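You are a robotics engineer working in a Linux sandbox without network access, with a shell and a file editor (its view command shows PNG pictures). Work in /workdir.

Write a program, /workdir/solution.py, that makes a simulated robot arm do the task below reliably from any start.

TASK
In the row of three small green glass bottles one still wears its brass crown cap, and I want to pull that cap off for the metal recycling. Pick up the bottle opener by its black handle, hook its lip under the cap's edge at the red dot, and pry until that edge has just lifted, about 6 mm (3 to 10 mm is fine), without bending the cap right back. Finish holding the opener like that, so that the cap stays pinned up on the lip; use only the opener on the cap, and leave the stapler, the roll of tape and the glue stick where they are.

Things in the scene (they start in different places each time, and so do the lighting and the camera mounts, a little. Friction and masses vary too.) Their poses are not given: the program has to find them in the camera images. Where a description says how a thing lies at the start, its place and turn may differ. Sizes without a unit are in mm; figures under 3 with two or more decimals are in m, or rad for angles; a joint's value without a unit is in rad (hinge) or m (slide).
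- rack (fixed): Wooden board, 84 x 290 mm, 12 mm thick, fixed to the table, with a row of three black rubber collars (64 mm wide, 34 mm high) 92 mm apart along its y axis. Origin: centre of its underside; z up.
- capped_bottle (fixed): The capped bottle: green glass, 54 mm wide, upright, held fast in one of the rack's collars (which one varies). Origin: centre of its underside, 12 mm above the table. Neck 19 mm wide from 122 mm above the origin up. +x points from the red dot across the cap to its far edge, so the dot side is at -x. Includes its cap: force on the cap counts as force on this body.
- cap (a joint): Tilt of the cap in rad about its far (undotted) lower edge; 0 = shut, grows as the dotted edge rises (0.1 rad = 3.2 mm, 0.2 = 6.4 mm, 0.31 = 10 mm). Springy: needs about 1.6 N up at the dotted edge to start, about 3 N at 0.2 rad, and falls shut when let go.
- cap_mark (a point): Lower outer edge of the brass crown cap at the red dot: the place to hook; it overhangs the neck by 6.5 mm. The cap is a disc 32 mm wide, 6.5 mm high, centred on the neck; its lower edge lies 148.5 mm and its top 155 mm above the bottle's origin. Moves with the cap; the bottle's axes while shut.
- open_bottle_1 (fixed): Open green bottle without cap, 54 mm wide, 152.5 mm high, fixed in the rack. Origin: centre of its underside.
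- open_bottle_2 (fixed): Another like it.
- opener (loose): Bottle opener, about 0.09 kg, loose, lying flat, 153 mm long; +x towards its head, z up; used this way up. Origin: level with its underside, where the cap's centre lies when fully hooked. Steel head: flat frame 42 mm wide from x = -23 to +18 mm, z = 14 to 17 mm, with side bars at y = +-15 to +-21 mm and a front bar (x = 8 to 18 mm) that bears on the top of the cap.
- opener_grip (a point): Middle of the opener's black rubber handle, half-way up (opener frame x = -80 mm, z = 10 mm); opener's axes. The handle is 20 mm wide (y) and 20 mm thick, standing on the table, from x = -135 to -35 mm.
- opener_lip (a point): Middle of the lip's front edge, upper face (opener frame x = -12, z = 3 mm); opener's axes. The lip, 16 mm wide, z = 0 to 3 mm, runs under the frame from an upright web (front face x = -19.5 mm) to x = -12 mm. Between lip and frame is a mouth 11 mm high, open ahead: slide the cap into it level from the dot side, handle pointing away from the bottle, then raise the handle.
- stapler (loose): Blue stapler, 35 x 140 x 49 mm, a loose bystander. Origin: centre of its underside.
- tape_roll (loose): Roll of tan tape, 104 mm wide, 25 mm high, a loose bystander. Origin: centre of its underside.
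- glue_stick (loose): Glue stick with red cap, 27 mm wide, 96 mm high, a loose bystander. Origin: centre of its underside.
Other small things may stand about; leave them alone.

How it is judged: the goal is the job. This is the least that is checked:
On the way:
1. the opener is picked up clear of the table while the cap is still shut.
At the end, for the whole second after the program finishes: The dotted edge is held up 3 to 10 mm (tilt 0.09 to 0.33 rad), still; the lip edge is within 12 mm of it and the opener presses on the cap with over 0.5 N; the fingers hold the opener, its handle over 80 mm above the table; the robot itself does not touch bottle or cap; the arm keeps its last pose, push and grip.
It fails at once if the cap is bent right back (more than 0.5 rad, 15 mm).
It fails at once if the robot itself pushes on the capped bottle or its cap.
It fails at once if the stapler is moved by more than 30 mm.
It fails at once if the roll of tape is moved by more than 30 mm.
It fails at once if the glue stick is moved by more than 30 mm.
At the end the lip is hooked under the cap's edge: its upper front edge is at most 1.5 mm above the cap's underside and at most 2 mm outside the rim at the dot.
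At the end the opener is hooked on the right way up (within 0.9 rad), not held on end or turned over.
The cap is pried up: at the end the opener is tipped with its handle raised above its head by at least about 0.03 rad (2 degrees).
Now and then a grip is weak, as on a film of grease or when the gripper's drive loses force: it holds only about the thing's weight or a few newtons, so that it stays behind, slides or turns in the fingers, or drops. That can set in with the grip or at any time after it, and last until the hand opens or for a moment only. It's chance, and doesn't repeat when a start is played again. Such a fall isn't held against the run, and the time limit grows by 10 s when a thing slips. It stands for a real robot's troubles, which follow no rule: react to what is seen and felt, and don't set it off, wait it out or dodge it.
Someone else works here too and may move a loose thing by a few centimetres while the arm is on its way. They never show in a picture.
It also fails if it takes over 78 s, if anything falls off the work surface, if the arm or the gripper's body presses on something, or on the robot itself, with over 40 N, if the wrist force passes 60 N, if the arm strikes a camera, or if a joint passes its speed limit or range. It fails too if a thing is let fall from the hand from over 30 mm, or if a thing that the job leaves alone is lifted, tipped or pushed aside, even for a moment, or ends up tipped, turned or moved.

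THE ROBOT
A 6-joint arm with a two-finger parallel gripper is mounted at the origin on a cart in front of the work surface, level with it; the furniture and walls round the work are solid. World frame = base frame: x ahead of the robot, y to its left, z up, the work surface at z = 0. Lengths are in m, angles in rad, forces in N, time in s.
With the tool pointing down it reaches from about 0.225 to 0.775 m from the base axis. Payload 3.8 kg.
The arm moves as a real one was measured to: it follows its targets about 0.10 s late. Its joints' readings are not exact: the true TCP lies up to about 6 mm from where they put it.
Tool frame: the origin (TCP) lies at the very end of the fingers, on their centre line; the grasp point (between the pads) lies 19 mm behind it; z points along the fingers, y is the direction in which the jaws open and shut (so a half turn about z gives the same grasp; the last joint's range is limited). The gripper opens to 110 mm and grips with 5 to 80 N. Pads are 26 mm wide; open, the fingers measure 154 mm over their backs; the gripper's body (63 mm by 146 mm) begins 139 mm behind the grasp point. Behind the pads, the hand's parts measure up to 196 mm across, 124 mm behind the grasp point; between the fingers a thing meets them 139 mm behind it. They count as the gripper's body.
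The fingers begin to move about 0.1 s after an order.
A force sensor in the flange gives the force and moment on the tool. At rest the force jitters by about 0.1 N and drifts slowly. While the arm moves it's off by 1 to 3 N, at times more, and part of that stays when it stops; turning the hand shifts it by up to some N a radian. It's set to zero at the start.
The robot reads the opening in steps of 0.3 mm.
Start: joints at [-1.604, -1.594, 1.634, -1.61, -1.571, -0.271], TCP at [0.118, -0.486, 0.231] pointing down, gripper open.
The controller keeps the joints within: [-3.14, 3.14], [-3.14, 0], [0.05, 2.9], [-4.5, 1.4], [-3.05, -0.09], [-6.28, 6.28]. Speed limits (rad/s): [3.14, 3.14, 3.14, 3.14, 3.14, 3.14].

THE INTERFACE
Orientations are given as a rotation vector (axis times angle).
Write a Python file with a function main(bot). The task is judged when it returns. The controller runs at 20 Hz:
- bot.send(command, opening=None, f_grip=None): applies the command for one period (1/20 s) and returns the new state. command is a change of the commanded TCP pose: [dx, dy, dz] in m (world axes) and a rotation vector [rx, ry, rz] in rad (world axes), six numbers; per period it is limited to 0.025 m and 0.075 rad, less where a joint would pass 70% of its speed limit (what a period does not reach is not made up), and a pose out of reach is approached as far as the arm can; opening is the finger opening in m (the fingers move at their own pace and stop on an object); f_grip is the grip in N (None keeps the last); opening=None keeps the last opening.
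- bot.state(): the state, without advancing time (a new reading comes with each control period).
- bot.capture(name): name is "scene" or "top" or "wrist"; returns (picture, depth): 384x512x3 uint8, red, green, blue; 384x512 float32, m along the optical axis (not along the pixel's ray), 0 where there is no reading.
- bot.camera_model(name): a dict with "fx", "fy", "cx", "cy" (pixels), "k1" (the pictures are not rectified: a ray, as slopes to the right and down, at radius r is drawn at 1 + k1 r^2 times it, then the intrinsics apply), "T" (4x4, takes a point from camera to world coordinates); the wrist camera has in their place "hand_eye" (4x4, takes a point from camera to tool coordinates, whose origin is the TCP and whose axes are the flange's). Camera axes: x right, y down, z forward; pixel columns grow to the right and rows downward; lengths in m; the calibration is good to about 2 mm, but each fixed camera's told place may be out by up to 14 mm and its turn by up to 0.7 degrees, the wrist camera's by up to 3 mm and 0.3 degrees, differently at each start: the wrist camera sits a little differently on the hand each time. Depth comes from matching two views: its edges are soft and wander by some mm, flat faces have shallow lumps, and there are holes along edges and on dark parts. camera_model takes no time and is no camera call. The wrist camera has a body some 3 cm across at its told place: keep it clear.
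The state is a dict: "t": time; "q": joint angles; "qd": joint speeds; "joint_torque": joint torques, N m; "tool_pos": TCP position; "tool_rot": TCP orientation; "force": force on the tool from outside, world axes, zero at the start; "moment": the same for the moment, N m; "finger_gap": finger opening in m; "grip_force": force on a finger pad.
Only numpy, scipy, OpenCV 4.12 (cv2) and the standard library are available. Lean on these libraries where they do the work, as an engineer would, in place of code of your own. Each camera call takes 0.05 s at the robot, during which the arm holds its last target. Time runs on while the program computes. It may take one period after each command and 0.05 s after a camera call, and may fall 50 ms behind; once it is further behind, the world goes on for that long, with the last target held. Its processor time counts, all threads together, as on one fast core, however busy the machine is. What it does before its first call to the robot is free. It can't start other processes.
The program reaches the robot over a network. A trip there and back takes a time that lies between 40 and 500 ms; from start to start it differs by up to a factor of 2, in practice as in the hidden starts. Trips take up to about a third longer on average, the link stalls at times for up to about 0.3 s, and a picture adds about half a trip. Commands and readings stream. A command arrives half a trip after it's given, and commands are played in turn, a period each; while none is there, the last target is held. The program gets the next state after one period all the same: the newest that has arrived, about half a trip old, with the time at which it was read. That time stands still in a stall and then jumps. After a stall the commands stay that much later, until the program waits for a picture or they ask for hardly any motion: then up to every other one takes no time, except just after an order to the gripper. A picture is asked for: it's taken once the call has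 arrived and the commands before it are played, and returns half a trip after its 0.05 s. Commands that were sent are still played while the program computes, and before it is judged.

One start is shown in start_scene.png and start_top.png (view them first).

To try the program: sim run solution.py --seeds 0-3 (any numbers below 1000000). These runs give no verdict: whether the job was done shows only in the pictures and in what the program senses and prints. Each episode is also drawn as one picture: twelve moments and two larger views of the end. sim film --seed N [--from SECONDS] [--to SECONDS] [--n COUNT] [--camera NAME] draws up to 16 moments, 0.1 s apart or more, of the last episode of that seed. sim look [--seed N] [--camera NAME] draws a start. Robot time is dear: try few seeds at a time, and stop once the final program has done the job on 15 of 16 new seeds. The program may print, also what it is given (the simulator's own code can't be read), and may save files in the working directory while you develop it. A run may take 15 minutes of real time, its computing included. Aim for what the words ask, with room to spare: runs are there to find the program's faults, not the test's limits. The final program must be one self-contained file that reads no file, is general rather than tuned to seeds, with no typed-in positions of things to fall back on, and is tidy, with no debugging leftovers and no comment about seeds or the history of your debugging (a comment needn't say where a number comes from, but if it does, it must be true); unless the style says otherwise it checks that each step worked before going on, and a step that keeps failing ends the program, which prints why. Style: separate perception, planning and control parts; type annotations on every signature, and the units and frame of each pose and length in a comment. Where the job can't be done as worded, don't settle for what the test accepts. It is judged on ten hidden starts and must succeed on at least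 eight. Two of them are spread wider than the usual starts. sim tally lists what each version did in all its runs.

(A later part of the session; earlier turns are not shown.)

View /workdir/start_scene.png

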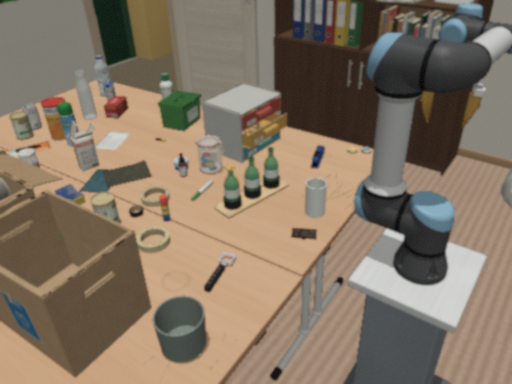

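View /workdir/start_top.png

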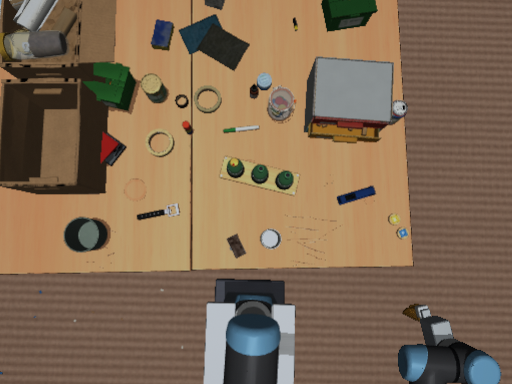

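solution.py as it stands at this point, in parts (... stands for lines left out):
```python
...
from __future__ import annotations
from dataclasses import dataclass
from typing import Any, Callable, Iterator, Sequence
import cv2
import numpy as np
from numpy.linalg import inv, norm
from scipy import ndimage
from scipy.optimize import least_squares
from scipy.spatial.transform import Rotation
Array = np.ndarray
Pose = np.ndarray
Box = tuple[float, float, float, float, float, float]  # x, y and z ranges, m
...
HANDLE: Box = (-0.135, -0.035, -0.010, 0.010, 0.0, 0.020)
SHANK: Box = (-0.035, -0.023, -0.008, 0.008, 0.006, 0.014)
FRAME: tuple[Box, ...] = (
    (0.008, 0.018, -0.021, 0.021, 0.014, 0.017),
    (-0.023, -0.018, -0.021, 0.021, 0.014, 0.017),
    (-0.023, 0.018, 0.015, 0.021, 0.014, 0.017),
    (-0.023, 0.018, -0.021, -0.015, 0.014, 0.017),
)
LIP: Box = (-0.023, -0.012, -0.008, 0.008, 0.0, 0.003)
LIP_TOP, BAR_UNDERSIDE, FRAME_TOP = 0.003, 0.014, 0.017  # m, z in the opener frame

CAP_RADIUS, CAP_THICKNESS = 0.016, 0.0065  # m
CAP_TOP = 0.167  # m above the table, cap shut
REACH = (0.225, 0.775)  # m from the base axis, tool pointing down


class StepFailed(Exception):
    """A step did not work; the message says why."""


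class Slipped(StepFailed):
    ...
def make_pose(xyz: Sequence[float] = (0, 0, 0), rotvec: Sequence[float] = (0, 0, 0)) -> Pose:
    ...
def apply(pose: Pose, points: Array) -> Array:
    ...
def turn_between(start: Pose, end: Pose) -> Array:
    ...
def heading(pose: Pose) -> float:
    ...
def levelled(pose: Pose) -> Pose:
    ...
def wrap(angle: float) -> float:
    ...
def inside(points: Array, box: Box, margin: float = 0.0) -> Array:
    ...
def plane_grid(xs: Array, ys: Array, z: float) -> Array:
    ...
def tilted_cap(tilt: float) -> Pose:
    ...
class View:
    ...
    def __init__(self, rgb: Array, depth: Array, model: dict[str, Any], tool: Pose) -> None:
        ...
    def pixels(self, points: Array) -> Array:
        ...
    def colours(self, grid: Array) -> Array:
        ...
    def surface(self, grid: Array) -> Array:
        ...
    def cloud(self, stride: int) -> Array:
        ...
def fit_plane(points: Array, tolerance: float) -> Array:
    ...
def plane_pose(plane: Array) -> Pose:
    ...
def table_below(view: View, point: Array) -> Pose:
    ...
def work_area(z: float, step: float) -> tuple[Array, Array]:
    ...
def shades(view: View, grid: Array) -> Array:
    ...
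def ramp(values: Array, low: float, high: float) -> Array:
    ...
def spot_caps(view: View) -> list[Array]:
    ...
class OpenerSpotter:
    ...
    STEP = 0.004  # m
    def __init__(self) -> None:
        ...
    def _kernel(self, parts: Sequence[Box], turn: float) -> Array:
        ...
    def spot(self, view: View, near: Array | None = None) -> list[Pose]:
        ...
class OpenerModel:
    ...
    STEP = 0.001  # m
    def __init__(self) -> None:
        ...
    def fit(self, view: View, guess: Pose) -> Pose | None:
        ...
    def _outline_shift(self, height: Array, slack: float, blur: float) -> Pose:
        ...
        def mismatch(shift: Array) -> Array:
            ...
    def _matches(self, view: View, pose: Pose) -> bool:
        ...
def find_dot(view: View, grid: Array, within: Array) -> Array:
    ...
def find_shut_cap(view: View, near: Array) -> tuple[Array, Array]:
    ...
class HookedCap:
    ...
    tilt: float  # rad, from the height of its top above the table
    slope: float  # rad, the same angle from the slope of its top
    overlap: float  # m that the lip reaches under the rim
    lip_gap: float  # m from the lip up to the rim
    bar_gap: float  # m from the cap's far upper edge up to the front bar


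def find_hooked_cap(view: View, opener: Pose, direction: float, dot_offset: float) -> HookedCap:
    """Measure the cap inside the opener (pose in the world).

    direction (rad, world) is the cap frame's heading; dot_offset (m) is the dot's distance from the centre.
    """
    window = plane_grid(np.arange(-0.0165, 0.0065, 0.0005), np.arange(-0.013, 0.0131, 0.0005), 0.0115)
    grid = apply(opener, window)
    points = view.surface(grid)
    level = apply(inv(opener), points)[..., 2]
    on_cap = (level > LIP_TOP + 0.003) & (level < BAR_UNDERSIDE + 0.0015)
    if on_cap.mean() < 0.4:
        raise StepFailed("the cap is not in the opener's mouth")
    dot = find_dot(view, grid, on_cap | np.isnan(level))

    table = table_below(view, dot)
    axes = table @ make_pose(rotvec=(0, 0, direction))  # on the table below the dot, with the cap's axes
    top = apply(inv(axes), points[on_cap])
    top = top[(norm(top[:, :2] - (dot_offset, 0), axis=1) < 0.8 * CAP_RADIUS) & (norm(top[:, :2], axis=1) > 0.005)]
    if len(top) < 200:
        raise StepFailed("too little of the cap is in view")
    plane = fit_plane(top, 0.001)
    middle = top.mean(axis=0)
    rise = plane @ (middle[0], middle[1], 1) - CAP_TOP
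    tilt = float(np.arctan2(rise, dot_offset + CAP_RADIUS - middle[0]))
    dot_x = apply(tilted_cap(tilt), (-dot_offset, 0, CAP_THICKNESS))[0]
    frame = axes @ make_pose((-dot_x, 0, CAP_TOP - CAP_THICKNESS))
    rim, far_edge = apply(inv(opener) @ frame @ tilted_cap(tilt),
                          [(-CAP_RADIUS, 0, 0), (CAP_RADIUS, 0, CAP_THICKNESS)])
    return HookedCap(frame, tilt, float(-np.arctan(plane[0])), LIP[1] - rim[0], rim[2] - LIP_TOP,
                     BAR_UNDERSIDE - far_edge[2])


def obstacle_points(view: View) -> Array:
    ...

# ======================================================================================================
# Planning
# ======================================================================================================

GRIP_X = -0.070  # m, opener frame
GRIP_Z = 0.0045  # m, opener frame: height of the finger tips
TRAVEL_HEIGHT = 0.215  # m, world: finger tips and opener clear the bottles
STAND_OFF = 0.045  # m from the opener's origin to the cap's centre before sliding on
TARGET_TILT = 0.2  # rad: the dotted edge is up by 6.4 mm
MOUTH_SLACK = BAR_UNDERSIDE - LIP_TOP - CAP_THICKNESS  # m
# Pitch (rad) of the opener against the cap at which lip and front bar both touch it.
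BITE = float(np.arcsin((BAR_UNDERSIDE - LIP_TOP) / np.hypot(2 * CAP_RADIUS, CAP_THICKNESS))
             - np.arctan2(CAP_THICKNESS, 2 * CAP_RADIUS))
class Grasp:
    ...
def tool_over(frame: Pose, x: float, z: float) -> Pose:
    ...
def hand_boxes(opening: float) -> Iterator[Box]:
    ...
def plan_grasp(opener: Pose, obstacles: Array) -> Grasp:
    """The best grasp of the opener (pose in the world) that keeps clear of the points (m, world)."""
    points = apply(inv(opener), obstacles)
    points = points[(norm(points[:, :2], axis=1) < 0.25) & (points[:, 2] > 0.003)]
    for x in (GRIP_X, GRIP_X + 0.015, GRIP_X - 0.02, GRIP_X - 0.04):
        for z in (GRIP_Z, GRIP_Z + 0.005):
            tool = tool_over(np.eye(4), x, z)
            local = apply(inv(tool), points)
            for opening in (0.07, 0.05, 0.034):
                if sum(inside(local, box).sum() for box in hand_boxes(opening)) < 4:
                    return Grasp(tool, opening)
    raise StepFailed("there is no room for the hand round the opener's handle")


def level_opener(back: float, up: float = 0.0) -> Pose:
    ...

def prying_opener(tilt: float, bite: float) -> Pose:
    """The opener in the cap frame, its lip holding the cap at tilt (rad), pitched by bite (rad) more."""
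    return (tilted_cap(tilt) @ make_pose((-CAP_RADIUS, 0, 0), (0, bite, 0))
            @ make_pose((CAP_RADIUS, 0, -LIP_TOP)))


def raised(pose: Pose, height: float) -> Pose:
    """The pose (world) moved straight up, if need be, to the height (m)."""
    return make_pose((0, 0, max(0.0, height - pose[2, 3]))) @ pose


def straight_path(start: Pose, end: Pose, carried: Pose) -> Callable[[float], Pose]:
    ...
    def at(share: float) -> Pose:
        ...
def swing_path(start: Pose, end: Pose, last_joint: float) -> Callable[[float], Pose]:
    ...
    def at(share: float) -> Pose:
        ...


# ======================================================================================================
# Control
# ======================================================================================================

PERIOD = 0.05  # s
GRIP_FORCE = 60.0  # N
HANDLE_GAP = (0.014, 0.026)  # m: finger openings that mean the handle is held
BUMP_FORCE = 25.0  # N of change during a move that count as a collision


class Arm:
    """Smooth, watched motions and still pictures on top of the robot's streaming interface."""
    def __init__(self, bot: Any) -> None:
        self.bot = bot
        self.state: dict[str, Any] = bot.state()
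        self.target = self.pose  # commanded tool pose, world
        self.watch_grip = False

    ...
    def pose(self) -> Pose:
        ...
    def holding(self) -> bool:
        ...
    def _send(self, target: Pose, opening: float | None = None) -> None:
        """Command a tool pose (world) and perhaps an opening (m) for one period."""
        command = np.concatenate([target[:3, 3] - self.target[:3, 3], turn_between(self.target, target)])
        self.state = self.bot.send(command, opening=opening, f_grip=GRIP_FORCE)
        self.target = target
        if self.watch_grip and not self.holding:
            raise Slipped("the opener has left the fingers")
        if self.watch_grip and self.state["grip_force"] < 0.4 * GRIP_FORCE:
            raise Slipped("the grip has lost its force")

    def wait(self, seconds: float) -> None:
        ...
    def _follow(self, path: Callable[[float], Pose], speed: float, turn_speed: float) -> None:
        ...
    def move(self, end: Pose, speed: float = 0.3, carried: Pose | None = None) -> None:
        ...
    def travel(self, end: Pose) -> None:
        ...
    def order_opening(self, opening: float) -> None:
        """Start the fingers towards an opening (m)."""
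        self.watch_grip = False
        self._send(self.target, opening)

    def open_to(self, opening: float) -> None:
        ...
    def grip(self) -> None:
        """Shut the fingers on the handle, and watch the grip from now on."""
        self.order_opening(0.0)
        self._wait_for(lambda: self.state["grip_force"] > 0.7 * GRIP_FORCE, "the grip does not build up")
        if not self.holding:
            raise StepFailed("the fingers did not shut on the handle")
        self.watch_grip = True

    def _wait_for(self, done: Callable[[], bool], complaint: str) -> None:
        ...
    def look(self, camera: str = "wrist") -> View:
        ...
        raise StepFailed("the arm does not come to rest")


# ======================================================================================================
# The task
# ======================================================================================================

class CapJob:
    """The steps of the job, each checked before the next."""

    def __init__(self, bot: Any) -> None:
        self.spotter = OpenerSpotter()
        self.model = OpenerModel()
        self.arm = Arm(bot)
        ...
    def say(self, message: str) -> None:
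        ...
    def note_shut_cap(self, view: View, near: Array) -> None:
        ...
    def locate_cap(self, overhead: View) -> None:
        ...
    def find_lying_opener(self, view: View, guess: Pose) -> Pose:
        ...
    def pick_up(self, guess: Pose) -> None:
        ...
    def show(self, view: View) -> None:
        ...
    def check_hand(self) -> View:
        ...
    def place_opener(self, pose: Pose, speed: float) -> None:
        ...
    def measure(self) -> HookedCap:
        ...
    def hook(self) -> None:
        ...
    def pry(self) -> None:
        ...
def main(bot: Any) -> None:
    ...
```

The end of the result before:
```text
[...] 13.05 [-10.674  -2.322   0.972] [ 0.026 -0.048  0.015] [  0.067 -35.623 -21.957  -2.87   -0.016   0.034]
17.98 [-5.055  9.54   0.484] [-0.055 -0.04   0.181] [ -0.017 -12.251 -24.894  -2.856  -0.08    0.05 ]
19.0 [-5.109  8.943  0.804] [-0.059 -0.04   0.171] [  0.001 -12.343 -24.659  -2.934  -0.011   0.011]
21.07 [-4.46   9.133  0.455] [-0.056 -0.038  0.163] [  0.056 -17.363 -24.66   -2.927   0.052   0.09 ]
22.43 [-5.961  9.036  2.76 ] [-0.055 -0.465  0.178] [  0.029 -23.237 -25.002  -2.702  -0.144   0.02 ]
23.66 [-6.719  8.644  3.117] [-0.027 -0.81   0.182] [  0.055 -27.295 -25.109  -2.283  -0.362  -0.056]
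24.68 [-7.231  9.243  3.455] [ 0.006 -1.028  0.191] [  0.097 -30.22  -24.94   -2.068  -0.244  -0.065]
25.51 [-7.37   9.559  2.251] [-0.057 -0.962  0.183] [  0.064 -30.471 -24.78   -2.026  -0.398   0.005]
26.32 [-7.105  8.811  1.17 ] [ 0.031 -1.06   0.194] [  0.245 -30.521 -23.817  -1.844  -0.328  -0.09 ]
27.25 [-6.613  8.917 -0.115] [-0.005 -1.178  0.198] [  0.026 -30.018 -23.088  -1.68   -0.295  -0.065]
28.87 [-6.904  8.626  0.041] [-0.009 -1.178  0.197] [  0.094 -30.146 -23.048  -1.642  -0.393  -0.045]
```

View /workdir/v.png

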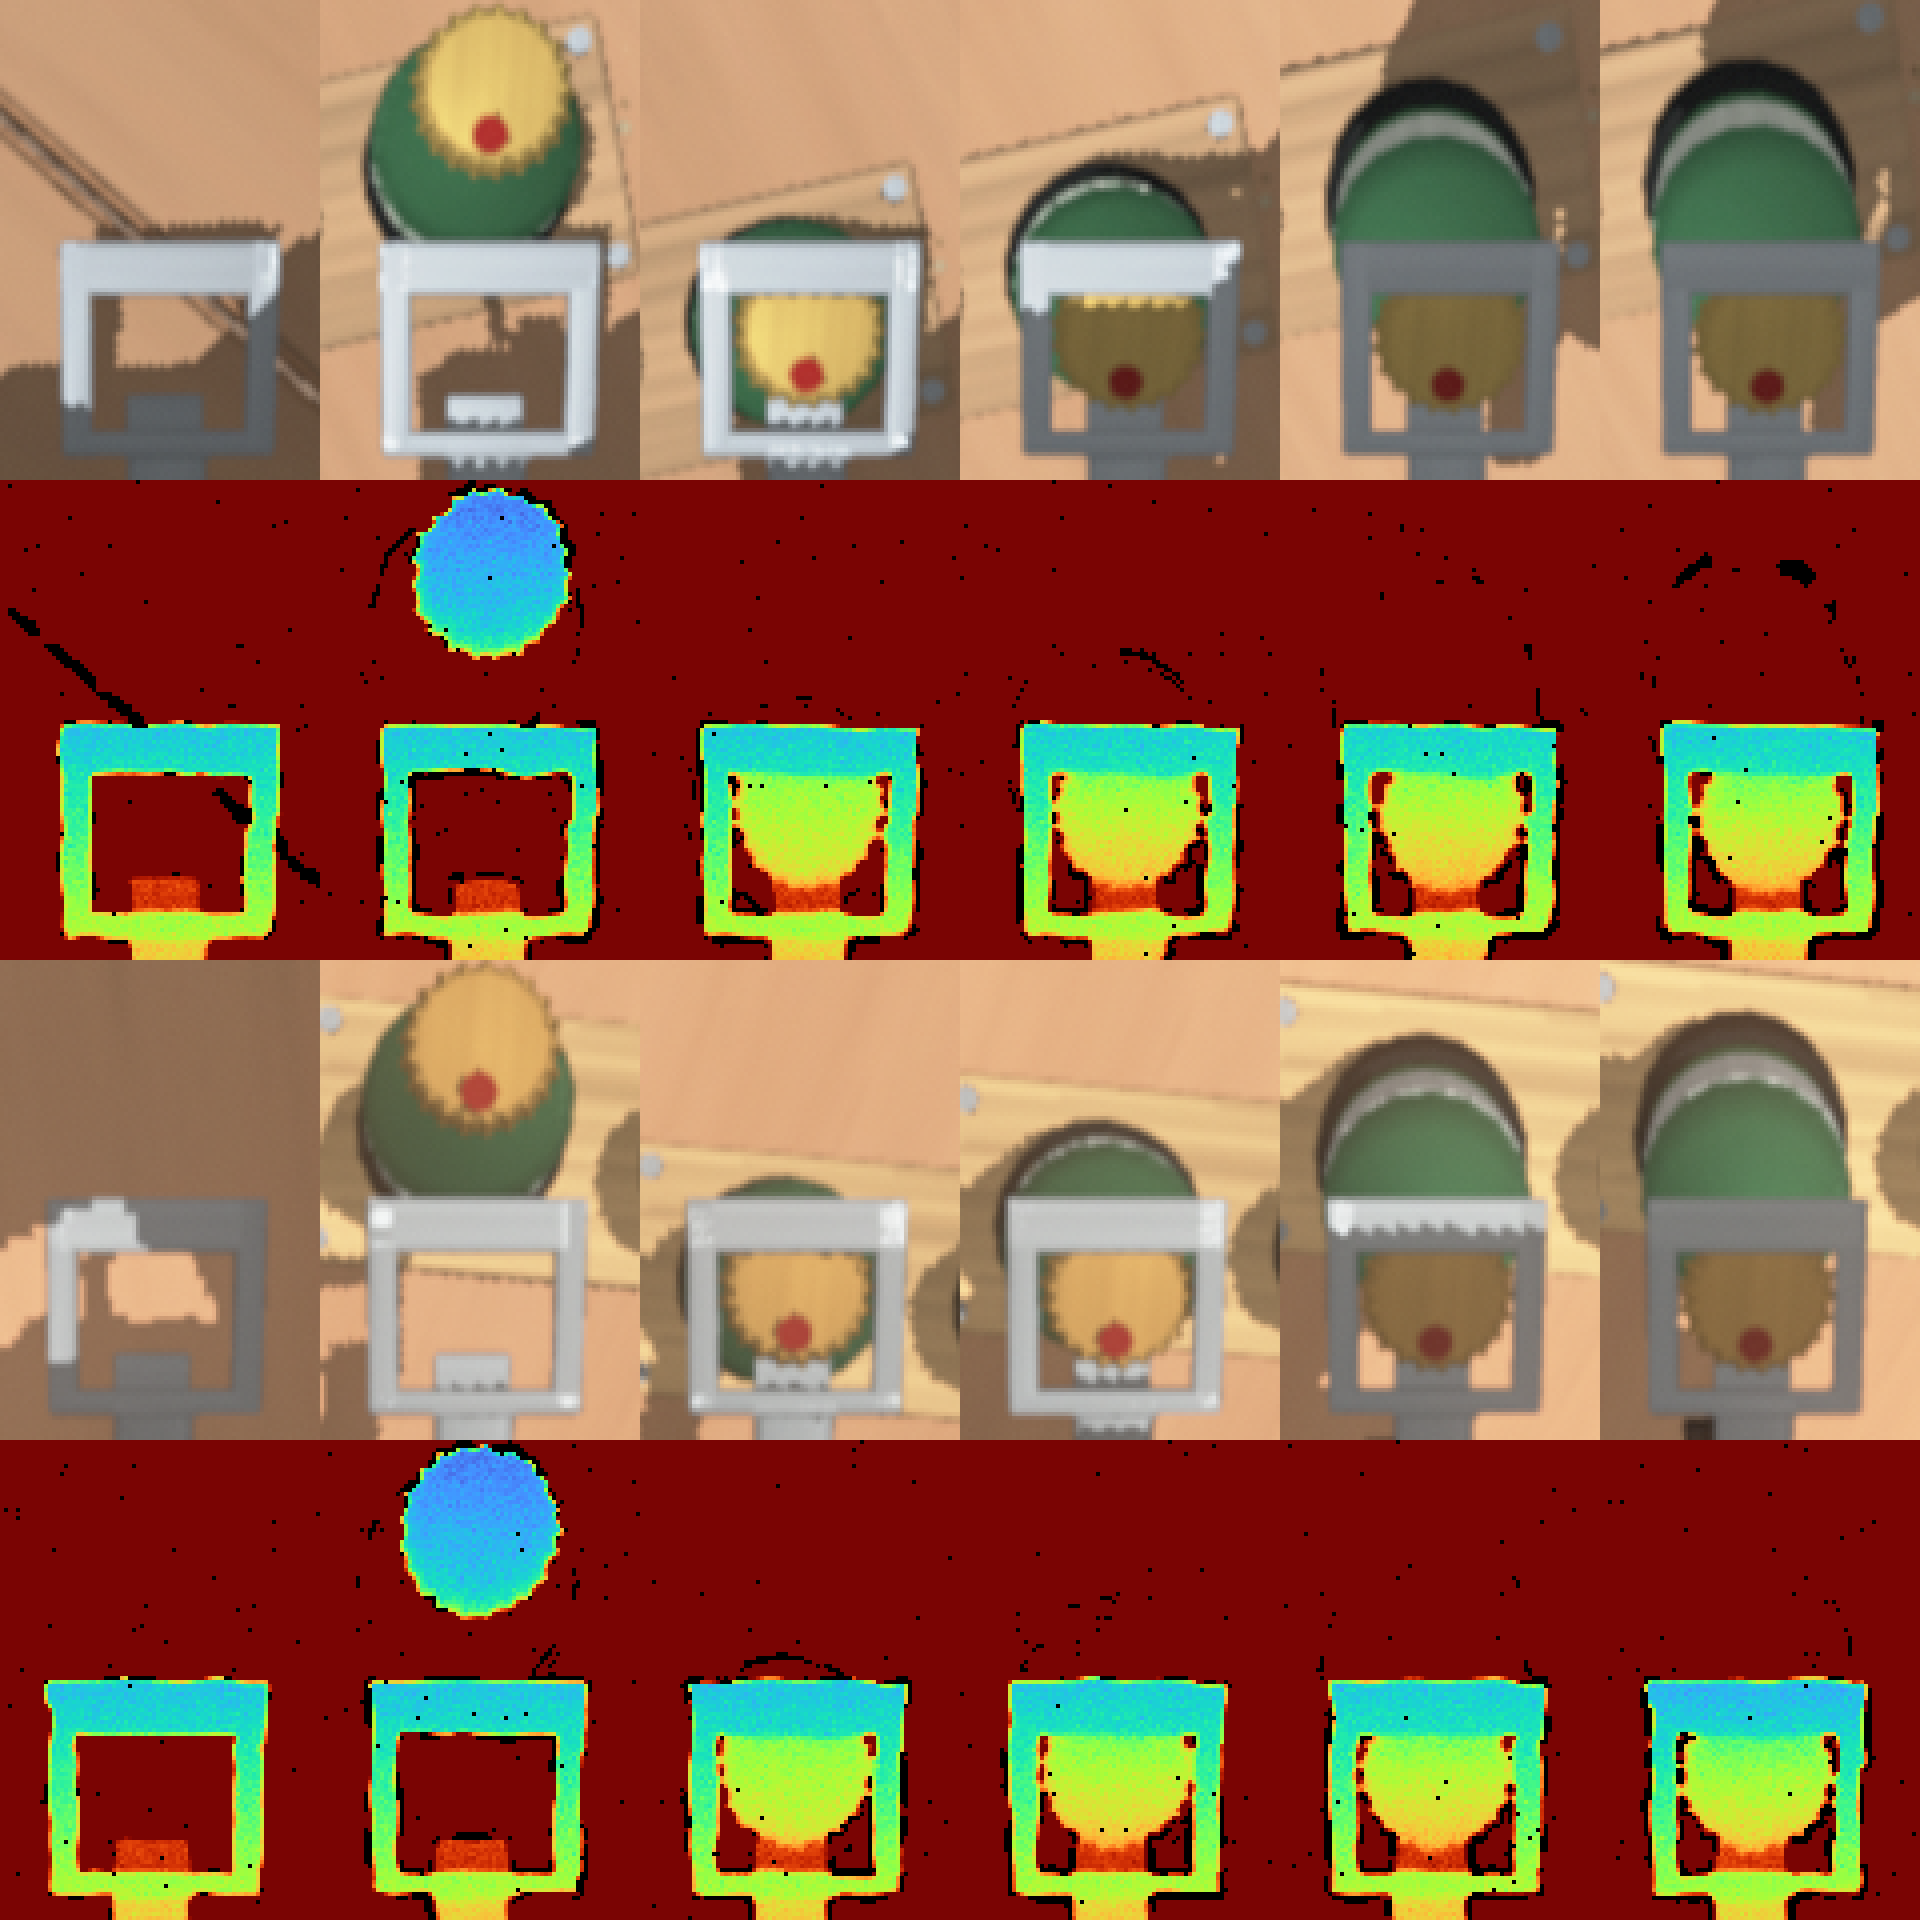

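```bash
cd /workdir; python3 - <<'E'
s=open('solution.py').read()
a=s.index('class CapJob')
s=s[:a]+'''ATTEMPTS = 6
LAST_START = 68.0  # s: a new attempt after this could not finish in time


class CapJob:
    """The steps of the job, each checked before the next."""

    def __init__(self, bot: Any) -> None:
        self.spotter = OpenerSpotter()
        self.model = OpenerModel()
        self.arm = Arm(bot)
        self.parked = self.arm.pose  # tool in the world, out of the overhead camera's way
        self.cap = np.eye(4)  # cap frame in the world
        self.dot_directions: list[Array] = []  # m, world: from the dot to the cap's centre, per picture
        self.tall_things = np.zeros((0, 3))  # m, world
        self.guesses: list[Pose] = []  # where to look for the lying opener, world
        self.resting_place = np.eye(4)  # opener in the world, where it lay when first picked up
        self.seated = np.eye(4)  # opener in the tool frame, just after gripping
        self.in_hand = np.eye(4)  # opener in the tool frame, as last seen
        self.carrying = False
        self.engaged = False  # whether the opener's head is over the cap

    def say(self, message: str) -> None:
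        """Print a message with the robot's time."""
        print(f"{self.arm.state['t']:5.1f} s  {message}")

    def run(self) -> None:
        """Do the job, starting afresh from the table after a slip."""
        overhead = self.arm.look("top")
        self.guesses = self.spotter.spot(overhead)[:2]
        self.locate_cap(overhead)
        for _ in range(ATTEMPTS):
            try:
                if not self.carrying:
                    self.pick_up()
                self.hook()
                self.pry()
                return
            except StepFailed as error:
                self.say(str(error))
                self.recover(isinstance(error, Slipped))
            if self.arm.state["t"] > LAST_START:
                raise StepFailed("no time is left for another attempt")
        raise StepFailed(f"{ATTEMPTS} attempts have failed")

    # ---- finding things ----

    def locate_cap(self, overhead: View) -> None:
        """Look straight down on the likeliest caps until one shows the red dot."""
        for place in spot_caps(overhead)[:3]:
            frame = make_pose(place, (0, 0, np.arctan2(place[1], place[0])))
            self.arm.travel(tool_over(frame, -0.075, 0.06))
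            view = self.arm.look()
            try:
                self.note_shut_cap(view, place)
            except StepFailed as error:
                self.say(str(error))
                continue
            points = obstacle_points(view)
            self.tall_things = points[points[:, 2] > 0.055]
            return
        raise StepFailed("the capped bottle was not found")

    def note_shut_cap(self, view: View, near: Array) -> None:
        """Update the cap frame from a wrist picture of the cap, whose top is near a point (m, world)."""
        centre, dot = find_shut_cap(view, near)
        self.dot_directions.append(centre - dot)
        x, y, _ = np.mean(self.dot_directions, axis=0)
        self.cap = make_pose(dot, (0, 0, np.arctan2(y, x))) @ make_pose((DOT_OFFSET, 0, -CAP_THICKNESS))

    def locate_opener(self) -> tuple[Pose, View]:
        """The lying opener's pose (world), and the wrist picture from above that shows it."""
        if not self.guesses:
            self.arm.travel(self.parked)
            self.guesses = self.spotter.spot(self.arm.look("top"))[:2]
        while self.guesses:
            self.arm.travel(tool_over(levelled(self.guesses[0]), GRIP_X, TRAVEL_HEIGHT))
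            view = self.arm.look()
            for pose in self.spotter.spot(view, view.tool[:3, 3])[:3]:
                opener = self.model.fit(view, pose)
                if opener is not None:
                    self.guesses = [opener]
                    return opener, view
            self.guesses.pop(0)
        raise StepFailed("the opener was not found lying right way up")

    # ---- taking the opener ----

    def pick_up(self) -> None:
        """Grip the handle and lift the opener off the table."""
        self.arm.order_opening(OPENINGS[0])
        opener, view = self.locate_opener()
        grasp = plan_grasp(opener, np.vstack([obstacle_points(view), self.tall_things]))
        self.arm.order_opening(grasp.opening)
        above = make_pose((0, 0, -0.035))  # m, tool frame
        self.arm.travel(opener @ grasp.tool @ above)
        opener = self.confirm_lying(opener)
        self.arm.move(opener @ grasp.tool, 0.1)
        opener = self.confirm_lying(opener)
        if self.resting_place[2, 2] < 0 or not self.resting_place[:3, 3].any():
            self.resting_place = levelled(opener)
        self.in_hand = inv(self.arm.pose) @ opener
        self.arm.grip()
        self.carrying = True
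        self.seated = self.in_hand
        self.arm.move(self.arm.target @ make_pose((0, 0, -0.025)), 0.1)
        self.check_hand(allowed=0.006)
        self.seated = self.in_hand
        self.say("opener picked up")

    def confirm_lying(self, opener: Pose) -> Pose:
        """The opener's pose (world) from a new picture, provided it still lies where it did."""
        found = self.model.fit(self.arm.look(), opener)
        if found is None or opener_shift(opener, found) > 0.007:
            raise StepFailed("the opener has been moved")
        return found

    def check_hand(self, allowed: float = 0.004) -> View:
        """Look at the held opener; it must be within allowed (m) of where it was gripped."""
        view = self.arm.look()
        opener = self.model.fit(view, view.tool @ self.in_hand) if self.arm.holding else None
        if opener is None:
            raise Slipped("the opener is no longer where it was in the hand")
        self.in_hand = inv(view.tool) @ opener
        shift = opener_shift(self.seated, self.in_hand)
        if shift > allowed:
            raise Slipped(f"the opener has slipped by {1000 * shift:.0f} mm")
        if self.arm.state["grip_force"] < 0.5 * GRIP_FORCE:
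            raise Slipped("the grip has lost its force")
        return view

    # ---- working the cap ----

    def place_opener(self, pose: Pose, speed: float) -> None:
        """Take the held opener straight to a pose in the cap frame, at speed (m/s)."""
        self.arm.move(self.cap @ pose @ inv(self.in_hand), speed, self.in_hand)

    def measure_cap(self) -> HookedCap:
        """Check the hand, and measure the cap in the opener's mouth."""
        view = self.check_hand()
        cap = find_hooked_cap(view, view.tool @ self.in_hand, heading(self.cap))
        if not 0.0015 < cap.overlap < 0.007 or cap.lip_gap < -0.0015:
            raise StepFailed("the lip is not under the cap's edge")
        self.cap = cap.frame
        return cap

    def hook(self) -> None:
        """Line the opener up before the dot and slide its mouth level onto the cap."""
        self.arm.travel(self.cap @ level_opener(STAND_OFF, 0.015) @ inv(self.in_hand))
        for _ in range(4):
            view = self.check_hand()
            self.note_shut_cap(view, apply(self.cap, (0, 0, CAP_THICKNESS)))
            error = inv(self.cap @ level_opener(STAND_OFF)) @ view.tool @ self.in_hand
            if np.all(np.abs(error[:3, 3]) < (0.003, 0.002, 0.0008)):
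                break
            self.place_opener(level_opener(STAND_OFF), 0.1)
        else:
            raise StepFailed("the opener does not line up with the cap")
        self.engaged = True
        self.place_opener(level_opener(0.0), 0.05)
        self.measure_cap()
        self.say("lip hooked under the cap")

    def pry(self) -> None:
        """Raise the handle in steps until the cap is pinned at the wanted tilt, and see that it stays."""
        for tilt, bite in ((0.0, BITE - 0.03), (TARGET_TILT / 2, BITE)):
            self.place_opener(prying_opener(tilt, bite), 0.03)
            self.measure_cap()
        for _ in range(4):
            self.place_opener(prying_opener(TARGET_TILT, BITE), 0.03)
            cap = self.measure_cap()
            if not is_pried(cap):
                continue
            before = self.in_hand
            self.arm.wait(0.4)
            later = self.measure_cap()
            if is_pried(later) and abs(later.tilt - cap.tilt) < 0.025 and opener_shift(before, self.in_hand) < 0.0012:
                self.say(f"done: the dotted edge is held up by {2000 * CAP_RADIUS * np.sin(later.tilt):.1f} mm")
                return
        raise StepFailed("the cap does not stay at the wanted tilt")

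    # ---- recovering ----

    def recover(self, slipped: bool) -> None:
        """Get clear of the cap; after a slip, also get the opener out of the hand for a fresh grip."""
        if self.engaged:
            if self.arm.holding:
                self.place_opener(level_opener(0.0), 0.08)
            self.arm.move(self.cap @ make_pose((-STAND_OFF, 0, 0)) @ inv(self.cap) @ self.arm.target, 0.1)
            self.engaged = False
        if self.carrying and not slipped:
            return
        if self.carrying and self.arm.holding:
            self.set_down()
        if self.carrying:
            self.guesses = [levelled(self.arm.last_held @ self.seated)]
            self.guesses[0][2, 3] = 0.0
        self.carrying = False
        self.arm.open_to(OPENINGS[1])

    def set_down(self) -> None:
        """Lay the opener back where it first lay."""
        over = make_pose((0, 0, 0.04)) @ self.resting_place @ inv(self.seated)
        if norm(over[:3, 3] - self.arm.target[:3, 3]) > 0.04:
            self.arm.travel(over)
        view = self.arm.look()
        if not self.arm.holding:
            return
        for pitch in (0.0, 0.25, -0.25, 0.5, -0.5):  # rad, about the grip
            turned = make_pose((GRIP_X, 0, 0.01), (0, pitch, 0)) @ make_pose((-GRIP_X, 0, -0.01))
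            opener = self.model.fit(view, view.tool @ self.in_hand @ turned)
            if opener is not None:
                self.in_hand = inv(view.tool) @ opener
                break
        self.arm.move(set_down_pose(self.resting_place, self.in_hand), 0.06)
        self.arm.wait(0.2)


def main(bot: Any) -> None:
    """Do the job, or say why not."""
    job = CapJob(bot)
    try:
        job.run()
    except StepFailed as error:
        job.say(f"giving up: {error}")
'''
s=s.replace('''CAP_TOP = 0.167  # m above the table, cap shut
''','''CAP_TOP = 0.167  # m above the table, cap shut
DOT_OFFSET = 0.0083  # m from the red dot's centre to the cap's centre
''')
s=s.replace("direction: float, dot_offset: float)","direction: float)").replace("""    \"\"\"Measure the cap inside the opener (pose in the world).

    direction (rad, world) is the cap frame's heading; dot_offset (m) is the dot's distance from the centre.
    \"\"\"""","""    \"\"\"Measure the cap inside the opener (pose in the world), given the cap frame's heading (rad, world).\"\"\"""").replace("dot_offset","DOT_OFFSET")
s=s.replace("for opening in (0.07, 0.05, 0.034):","for opening in OPENINGS:").replace("TRAVEL_HEIGHT = 0.215","OPENINGS = (0.07, 0.05, 0.034)  # m, in order of preference\nTRAVEL_HEIGHT = 0.215")
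s=s.replace('''def raised(''','''def is_pried(cap: HookedCap) -> bool:
    """Whether the cap is at the wanted tilt, resting on the lip with the front bar on its top."""
    return (abs(cap.tilt - TARGET_TILT) < 0.025 and abs(cap.slope - cap.tilt) < 0.08 and cap.overlap > 0.0028
            and abs(cap.lip_gap) < 0.001 and cap.bar_gap < 0.0005)


def opener_shift(before: Pose, after: Pose) -> float:
    """How far (m) the opener's corners have moved between two of its poses in one frame."""
    corners = [(HANDLE[0], 0, 0.01), (0.018, 0.021, FRAME_TOP), (0.018, -0.021, FRAME_TOP)]
    return float(norm(apply(after, corners) - apply(before, corners), axis=1).max())


def set_down_pose(place: Pose, in_hand: Pose) -> Pose:
    """Tool pose (world) that lays the opener (in_hand: tool frame) at a place (world), tips off the table."""
    tool = make_pose((0, 0, 0.001)) @ place @ inv(in_hand)
    lowest_tip = apply(tool, [(-0.013, 0, 0), (0.013, 0, 0)])[:, 2].min()
    return make_pose((0, 0, max(0.0, place[2, 3] + 0.003 - lowest_tip))) @ tool


def raised(''')
s=s.replace("""        self.watch_grip = False

    @property
    def pose""","""        self.last_held = self.pose  # tool pose (world) when the handle was last felt in the fingers

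    @property
    def pose""")
s=s.replace("""        if self.watch_grip and not self.holding:
            raise Slipped("the opener has left the fingers")
        if self.watch_grip and self.state["grip_force"] < 0.4 * GRIP_FORCE:
            raise Slipped("the grip has lost its force")
""","""        if self.holding and self.state["grip_force"] > 0.1:
            self.last_held = self.pose
""").replace("        self.watch_grip = False\n","").replace("        self.watch_grip = True\n","").replace(", and watch the grip from now on.",".")
s=s.replace("if self.resting_place[2, 2] < 0 or not self.resting_place[:3, 3].any():","if self.resting_place is None:").replace("self.resting_place = np.eye(4)","self.resting_place: Pose | None = None")
s=s.replace("GRIP_FORCE = 60.0","GRIP_FORCE = 45.0")
open('solution.py','w').write(s)
r=open('dev/rec.py').read()
r='''
_ch=CapJob.check_hand; _fh=find_hooked_cap; _fs=find_shut_cap
def _check(self,*a,**k):
    try: return _ch(self,*a,**k)
    finally:
        p = self.in_hand @ make_pose(rotvec=(0, np.pi, 0)); s = self.arm.state
        self.say(f"  hand {np.round(p[:3,3]*1e3,1)} {np.round(turn_between(np.eye(4),p),3)} F {s['force'].round(1)} g {s['finger_gap']:.4f} {s['grip_force']:.1f}")
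CapJob.check_hand=_check
def find_hooked_cap(*a):
    h=_fh(*a); print(f"             tilt {h.tilt:.3f} slope {h.slope:.3f} overlap {h.overlap*1e3:.2f} lip {h.lip_gap*1e3:.2f} bar {h.bar_gap*1e3:.2f}"); return h
def find_shut_cap(*a):
    c,d=_fs(*a); print(f"             cap {np.round(c*1e3,1)} dot r {norm(c-d)*1e3:.2f} dir {np.arctan2((c-d)[1],(c-d)[0]):.3f}"); return c,d
'''+r
open('dev/rec.py','w').write(r)
E
cat solution.py dev/rec.py > dev/run.py; sim run dev/run.py --seeds 2-5
```

```text
seed 2: ran (29.1 s, 0.3 s of it while the program computed)
  peaks (forces smoothed over 0.04 s; joint_speed as a share of its limit): {'wrist_N': 5.22, 'joint_speed': 0.57}; upsets: ['opener was moved 19 mm at 6.9 s']
  printed:
                 cap [576.   16.1 169.2] dot r 8.20 dir -0.063
      7.9 s  the opener has been moved
     14.9 s    hand [-69.7  -1.5   4.5] [-0.005  0.001  0.011] F [ 0.2  1.5 -1.1] g 0.0175 45.0
     14.9 s  opener picked up
     18.2 s    hand [-69.7  -1.6   4.4] [-0.003  0.001  0.012] F [-0.1  3.  -0.1] g 0.0175 45.0
                 cap [574.9  16.6 169.1] dot r 7.12 dir -0.021
     19.2 s    hand [-69.7  -1.2   4.4] [-0.005  0.001  0.008] F [-0.6  3.2 -0.3] g 0.0175 45.0
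                 cap [574.8  16.6 169.1] dot r 6.99 dir -0.035
     21.3 s    hand [-69.2  -1.3   4.4] [-0.007  0.     0.008] F [-0.8  2.9 -0.7] g 0.0175 45.0
                 tilt -0.003 slope -0.013 overlap 3.42 lip 2.02 bar 2.19
     21.3 s  lip hooked under the cap
     22.5 s    hand [-69.2  -1.3   4.5] [-0.002  0.001  0.009] F [-0.5  2.7 -1.1] g 0.0175 45.0
                 tilt -0.001 slope 0.014 overlap 4.14 lip 0.30 bar 0.58
     23.8 s    hand [-69.1  -1.3   4.3] [-0.005 -0.001  0.009] F [-0.3  2.4 -1.7] g 0.0175 45.0
                 tilt 0.086 slope 0.079 overlap 4.06 lip -0.21 bar -0.13
     25.0 s    hand [-69.2  -1.2   4.2] [-0.008 -0.002  0.007] F [-0.2  2.1 -1.9] g 0.0175 45.0
                 tilt 0.173 slope 0.186 overlap 3.89 lip -0.49 bar -0.28
     25.9 s    hand [-69.2  -1.3   4.5] [-0.007  0.001  0.008] F [-0.2  2.8 -2.3] g 0.0175 45.0
                 tilt 0.173 slope 0.197 overlap 3.76 lip -0.57 bar -0.38
     26.7 s    hand [-69.1  -1.3   4.7] [-0.006  0.003  0.01 ] F [-0.9  2.4 -3. ] g 0.0175 45.0
                 tilt 0.177 slope 0.191 overlap 3.78 lip -0.46 bar -0.31
     27.7 s    hand [-69.1  -1.3   4.7] [-0.009  0.004  0.01 ] F [-1.   2.1 -3.2] g 0.0175 45.0
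                 tilt 0.175 slope 0.194 overlap 3.76 lip -0.53 bar -0.34
     27.7 s  done: the dotted edge is held up by 5.6 mm
    rec f149767c
seed 3: ran (25.46 s, 0.34 s of it while the program computed)
  peaks (forces smoothed over 0.04 s; joint_speed as a share of its limit): {'wrist_N': 4.15, 'joint_speed': 0.66}; upsets: ['opener was moved 25 mm at 4.9 s']
  printed:
                 cap [632.3 -52.5 171.8] dot r 7.92 dir -0.049
     10.7 s    hand [-70.2  -0.7   4.6] [-0.    -0.001  0.008] F [ 0.2 -0.9 -1.6] g 0.0175 45.0
     10.7 s  opener picked up
     14.6 s    hand [-70.1  -0.5   4.6] [0.    0.001 0.007] F [-2.6 -0.2 -1.3] g 0.0175 45.0
                 cap [631.7 -52.2 171.5] dot r 7.01 dir 0.010
     15.5 s    hand [-70.   -0.4   4.5] [-0.004 -0.     0.006] F [-2.5  0.2 -0.8] g 0.0175 45.0
                 cap [631.8 -52.5 171.4] dot r 7.12 dir -0.050
     17.5 s    hand [-69.7  -0.5   4.6] [-0.003 -0.     0.009] F [-2.6  0.4 -1.2] g 0.0175 45.0
                 tilt -0.022 slope -0.011 overlap 3.50 lip 2.00 bar 1.67
     17.5 s  lip hooked under the cap
     18.6 s    hand [-69.8  -0.4   4.8] [-0.003  0.003  0.008] F [-2.1 -0.4 -2.1] g 0.0175 45.0
                 tilt -0.014 slope -0.012 overlap 3.77 lip -0.13 bar 0.51
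     19.9 s    hand [-69.7  -0.5   4.9] [-0.008  0.005  0.01 ] F [-2.3 -0.5 -3.5] g 0.0175 45.0
                 tilt 0.077 slope 0.101 overlap 3.61 lip -0.33 bar -0.46
     20.9 s    hand [-69.6  -0.4   5.2] [-0.007  0.009  0.009] F [-2.8 -0.3 -3.9] g 0.0175 45.0
                 tilt 0.164 slope 0.189 overlap 3.40 lip -0.67 bar -0.56
     21.7 s    hand [-69.6  -0.5   5.3] [-0.005  0.011  0.009] F [-3.9 -0.1 -3.9] g 0.0175 45.0
                 tilt 0.172 slope 0.197 overlap 3.60 lip -0.71 bar -0.23
     22.4 s    hand [-69.6  -0.4   5.4] [-0.005  0.011  0.008] F [-4.  -0.1 -3.9] g 0.0175 45.0
                 tilt 0.175 slope 0.220 overlap 3.77 lip -0.71 bar -0.05
     23.2 s    hand [-69.6  -0.4   5.4] [-0.002  0.011  0.009] F [-3.9  0.3 -4.1] g 0.0175 45.0
                 tilt 0.178 slope 0.204 overlap 3.88 lip -0.72 bar 0.04
     24.1 s    hand [-69.7  -0.5   5.3] [-0.006  0.011  0.011] F [-3.6  0.5 -3.9] g 0.0175 45.0
                 tilt 0.178 slope 0.211 overlap 3.99 lip -0.71 bar 0.04
     24.1 s  done: the dotted edge is held up by 5.7 mm
    rec 8dc4b5d8
seed 4: ran (30.48 s, 0.4 s of it while the program computed)
  peaks (forces smoothed over 0.04 s; joint_speed as a share of its limit): {'wrist_N': 3.5, 'joint_speed': 0.67}
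  printed:
                 cap [587.1  -8.9 166.7] dot r 7.88 dir 0.211
     10.1 s    hand [-69.8  -0.5   4.6] [-0.004  0.002  0.004] F [ 1.1 -0.7 -0.9] g 0.0185 17.2
     10.1 s  the grip has lost its force
     18.2 s    hand [-69.6  -0.6   4.6] [-0.002  0.002  0.005] F [ 1.1 -0.8 -0.8] g 0.0169 45.0
     18.2 s  opener picked up
     21.8 s    hand [-69.6  -0.8   4.6] [-0.002  0.003  0.007] F [ 6.8 -0.7 -0.3] g 0.0169 45.0
                 cap [586.8  -9.4 166.6] dot r 7.24 dir 0.138
     22.6 s    hand [-69.5  -0.5   4.6] [-0.007  0.003  0.004] F [ 6.5 -0.9 -0.3] g 0.0169 45.0
                 cap [586.8  -9.3 166.6] dot r 7.14 dir 0.133
     24.6 s    hand [-69.2  -0.7   4.6] [-0.006  0.003  0.008] F [ 6.4 -1.2 -0.5] g 0.0169 45.0
                 tilt 0.017 slope -0.013 overlap 3.92 lip 2.58 bar 2.34
     24.6 s  lip hooked under the cap
     25.8 s    hand [-69.2  -0.6   4.6] [-0.006  0.004  0.009] F [ 6.9 -1.3 -1.3] g 0.0169 45.0
                 tilt 0.020 slope -0.011 overlap 4.48 lip 0.65 bar 0.86
     27.0 s    hand [-69.1  -0.5   4.4] [-0.004  0.001  0.008] F [ 7.1 -1.1 -2.3] g 0.0169 45.0
                 tilt 0.104 slope 0.086 overlap 4.23 lip 0.09 bar 0.11
     28.1 s    hand [-69.1  -0.6   4.4] [-0.001  0.     0.007] F [ 7.2 -1.4 -2.6] g 0.0169 45.0
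                 tilt 0.191 slope 0.180 overlap 4.19 lip -0.20 bar -0.04
     29.1 s    hand [-69.1  -0.6   4.4] [-0.003  0.     0.007] F [ 7.3 -1.8 -2.6] g 0.0169 45.0
                 tilt 0.192 slope 0.175 overlap 4.15 lip -0.25 bar 0.03
     29.1 s  done: the dotted edge is held up by 6.1 mm
    rec 10d4c59e
seed 5: ran (23.88 s, 0.24 s of it while the program computed)
  peaks (forces smoothed over 0.04 s; joint_speed as a share of its limit): {'wrist_N': 3.76, 'joint_speed': 0.69}
  printed:
                 cap [578.4 -41.1 169.1] dot r 7.53 dir -0.267
     10.5 s    hand [-70.   -1.5   4.6] [-0.     0.002  0.009] F [ 1.1 -0.1 -1.1] g 0.0175 45.0
     10.5 s  opener picked up
     14.0 s    hand [-70.1  -1.4   4.6] [-0.003  0.003  0.011] F [-2.  -3.3 -0.4] g 0.0175 45.0
                 cap [577.3 -41.2 168.9] dot r 7.43 dir -0.195
     14.9 s    hand [-70.1  -1.6   4.6] [0.001 0.003 0.011] F [-2.5 -3.  -0.2] g 0.0175 45.0
                 cap [577.5 -41.2 168.8] dot r 6.96 dir -0.233
     17.0 s    hand [-69.7  -1.6   4.6] [-0.003  0.002  0.013] F [-2.5 -3.  -0.4] g 0.0175 45.0
                 tilt -0.026 slope -0.005 overlap 3.85 lip 1.79 bar 1.69
     17.0 s  lip hooked under the cap
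     18.2 s    hand [-69.7  -1.5   5. ] [-0.001  0.006  0.011] F [-1.5 -3.4 -2.5] g 0.0175 45.0
                 tilt -0.022 slope -0.002 overlap 3.50 lip -0.40 bar 0.52
     19.5 s    hand [-69.7  -1.6   5. ] [-0.002  0.008  0.013] F [-0.8 -3.3 -2.1] g 0.0175 45.0
                 tilt 0.082 slope 0.100 overlap 3.95 lip -0.63 bar 0.01
     20.6 s    hand [-69.6  -1.7   5.1] [0.    0.009 0.014] F [-0.1 -3.7 -3. ] g 0.0175 45.0
                 tilt 0.172 slope 0.214 overlap 3.69 lip -0.81 bar -0.08
     21.5 s    hand [-69.6  -1.8   5.2] [0.002 0.01  0.016] F [-1.4 -4.1 -3. ] g 0.0175 45.0
                 tilt 0.175 slope 0.208 overlap 3.70 lip -0.75 bar -0.04
     22.5 s    hand [-69.6  -1.8   5.2] [-0.006  0.01   0.016] F [-1.2 -4.2 -2.6] g 0.0175 45.0
                 tilt 0.178 slope 0.214 overlap 3.79 lip -0.67 bar -0.03
     22.5 s  done: the dotted edge is held up by 5.7 mm
    rec d09d4a3d
seed 2 drawn, picture: /workdir/pics/film_12_2.png
seed 3 drawn, picture: /workdir/pics/film_12_3.png
seed 4 drawn, picture: /workdir/pics/film_12_4.png
seed 5 drawn, picture: /workdir/pics/film_12_5.png
4 run
```

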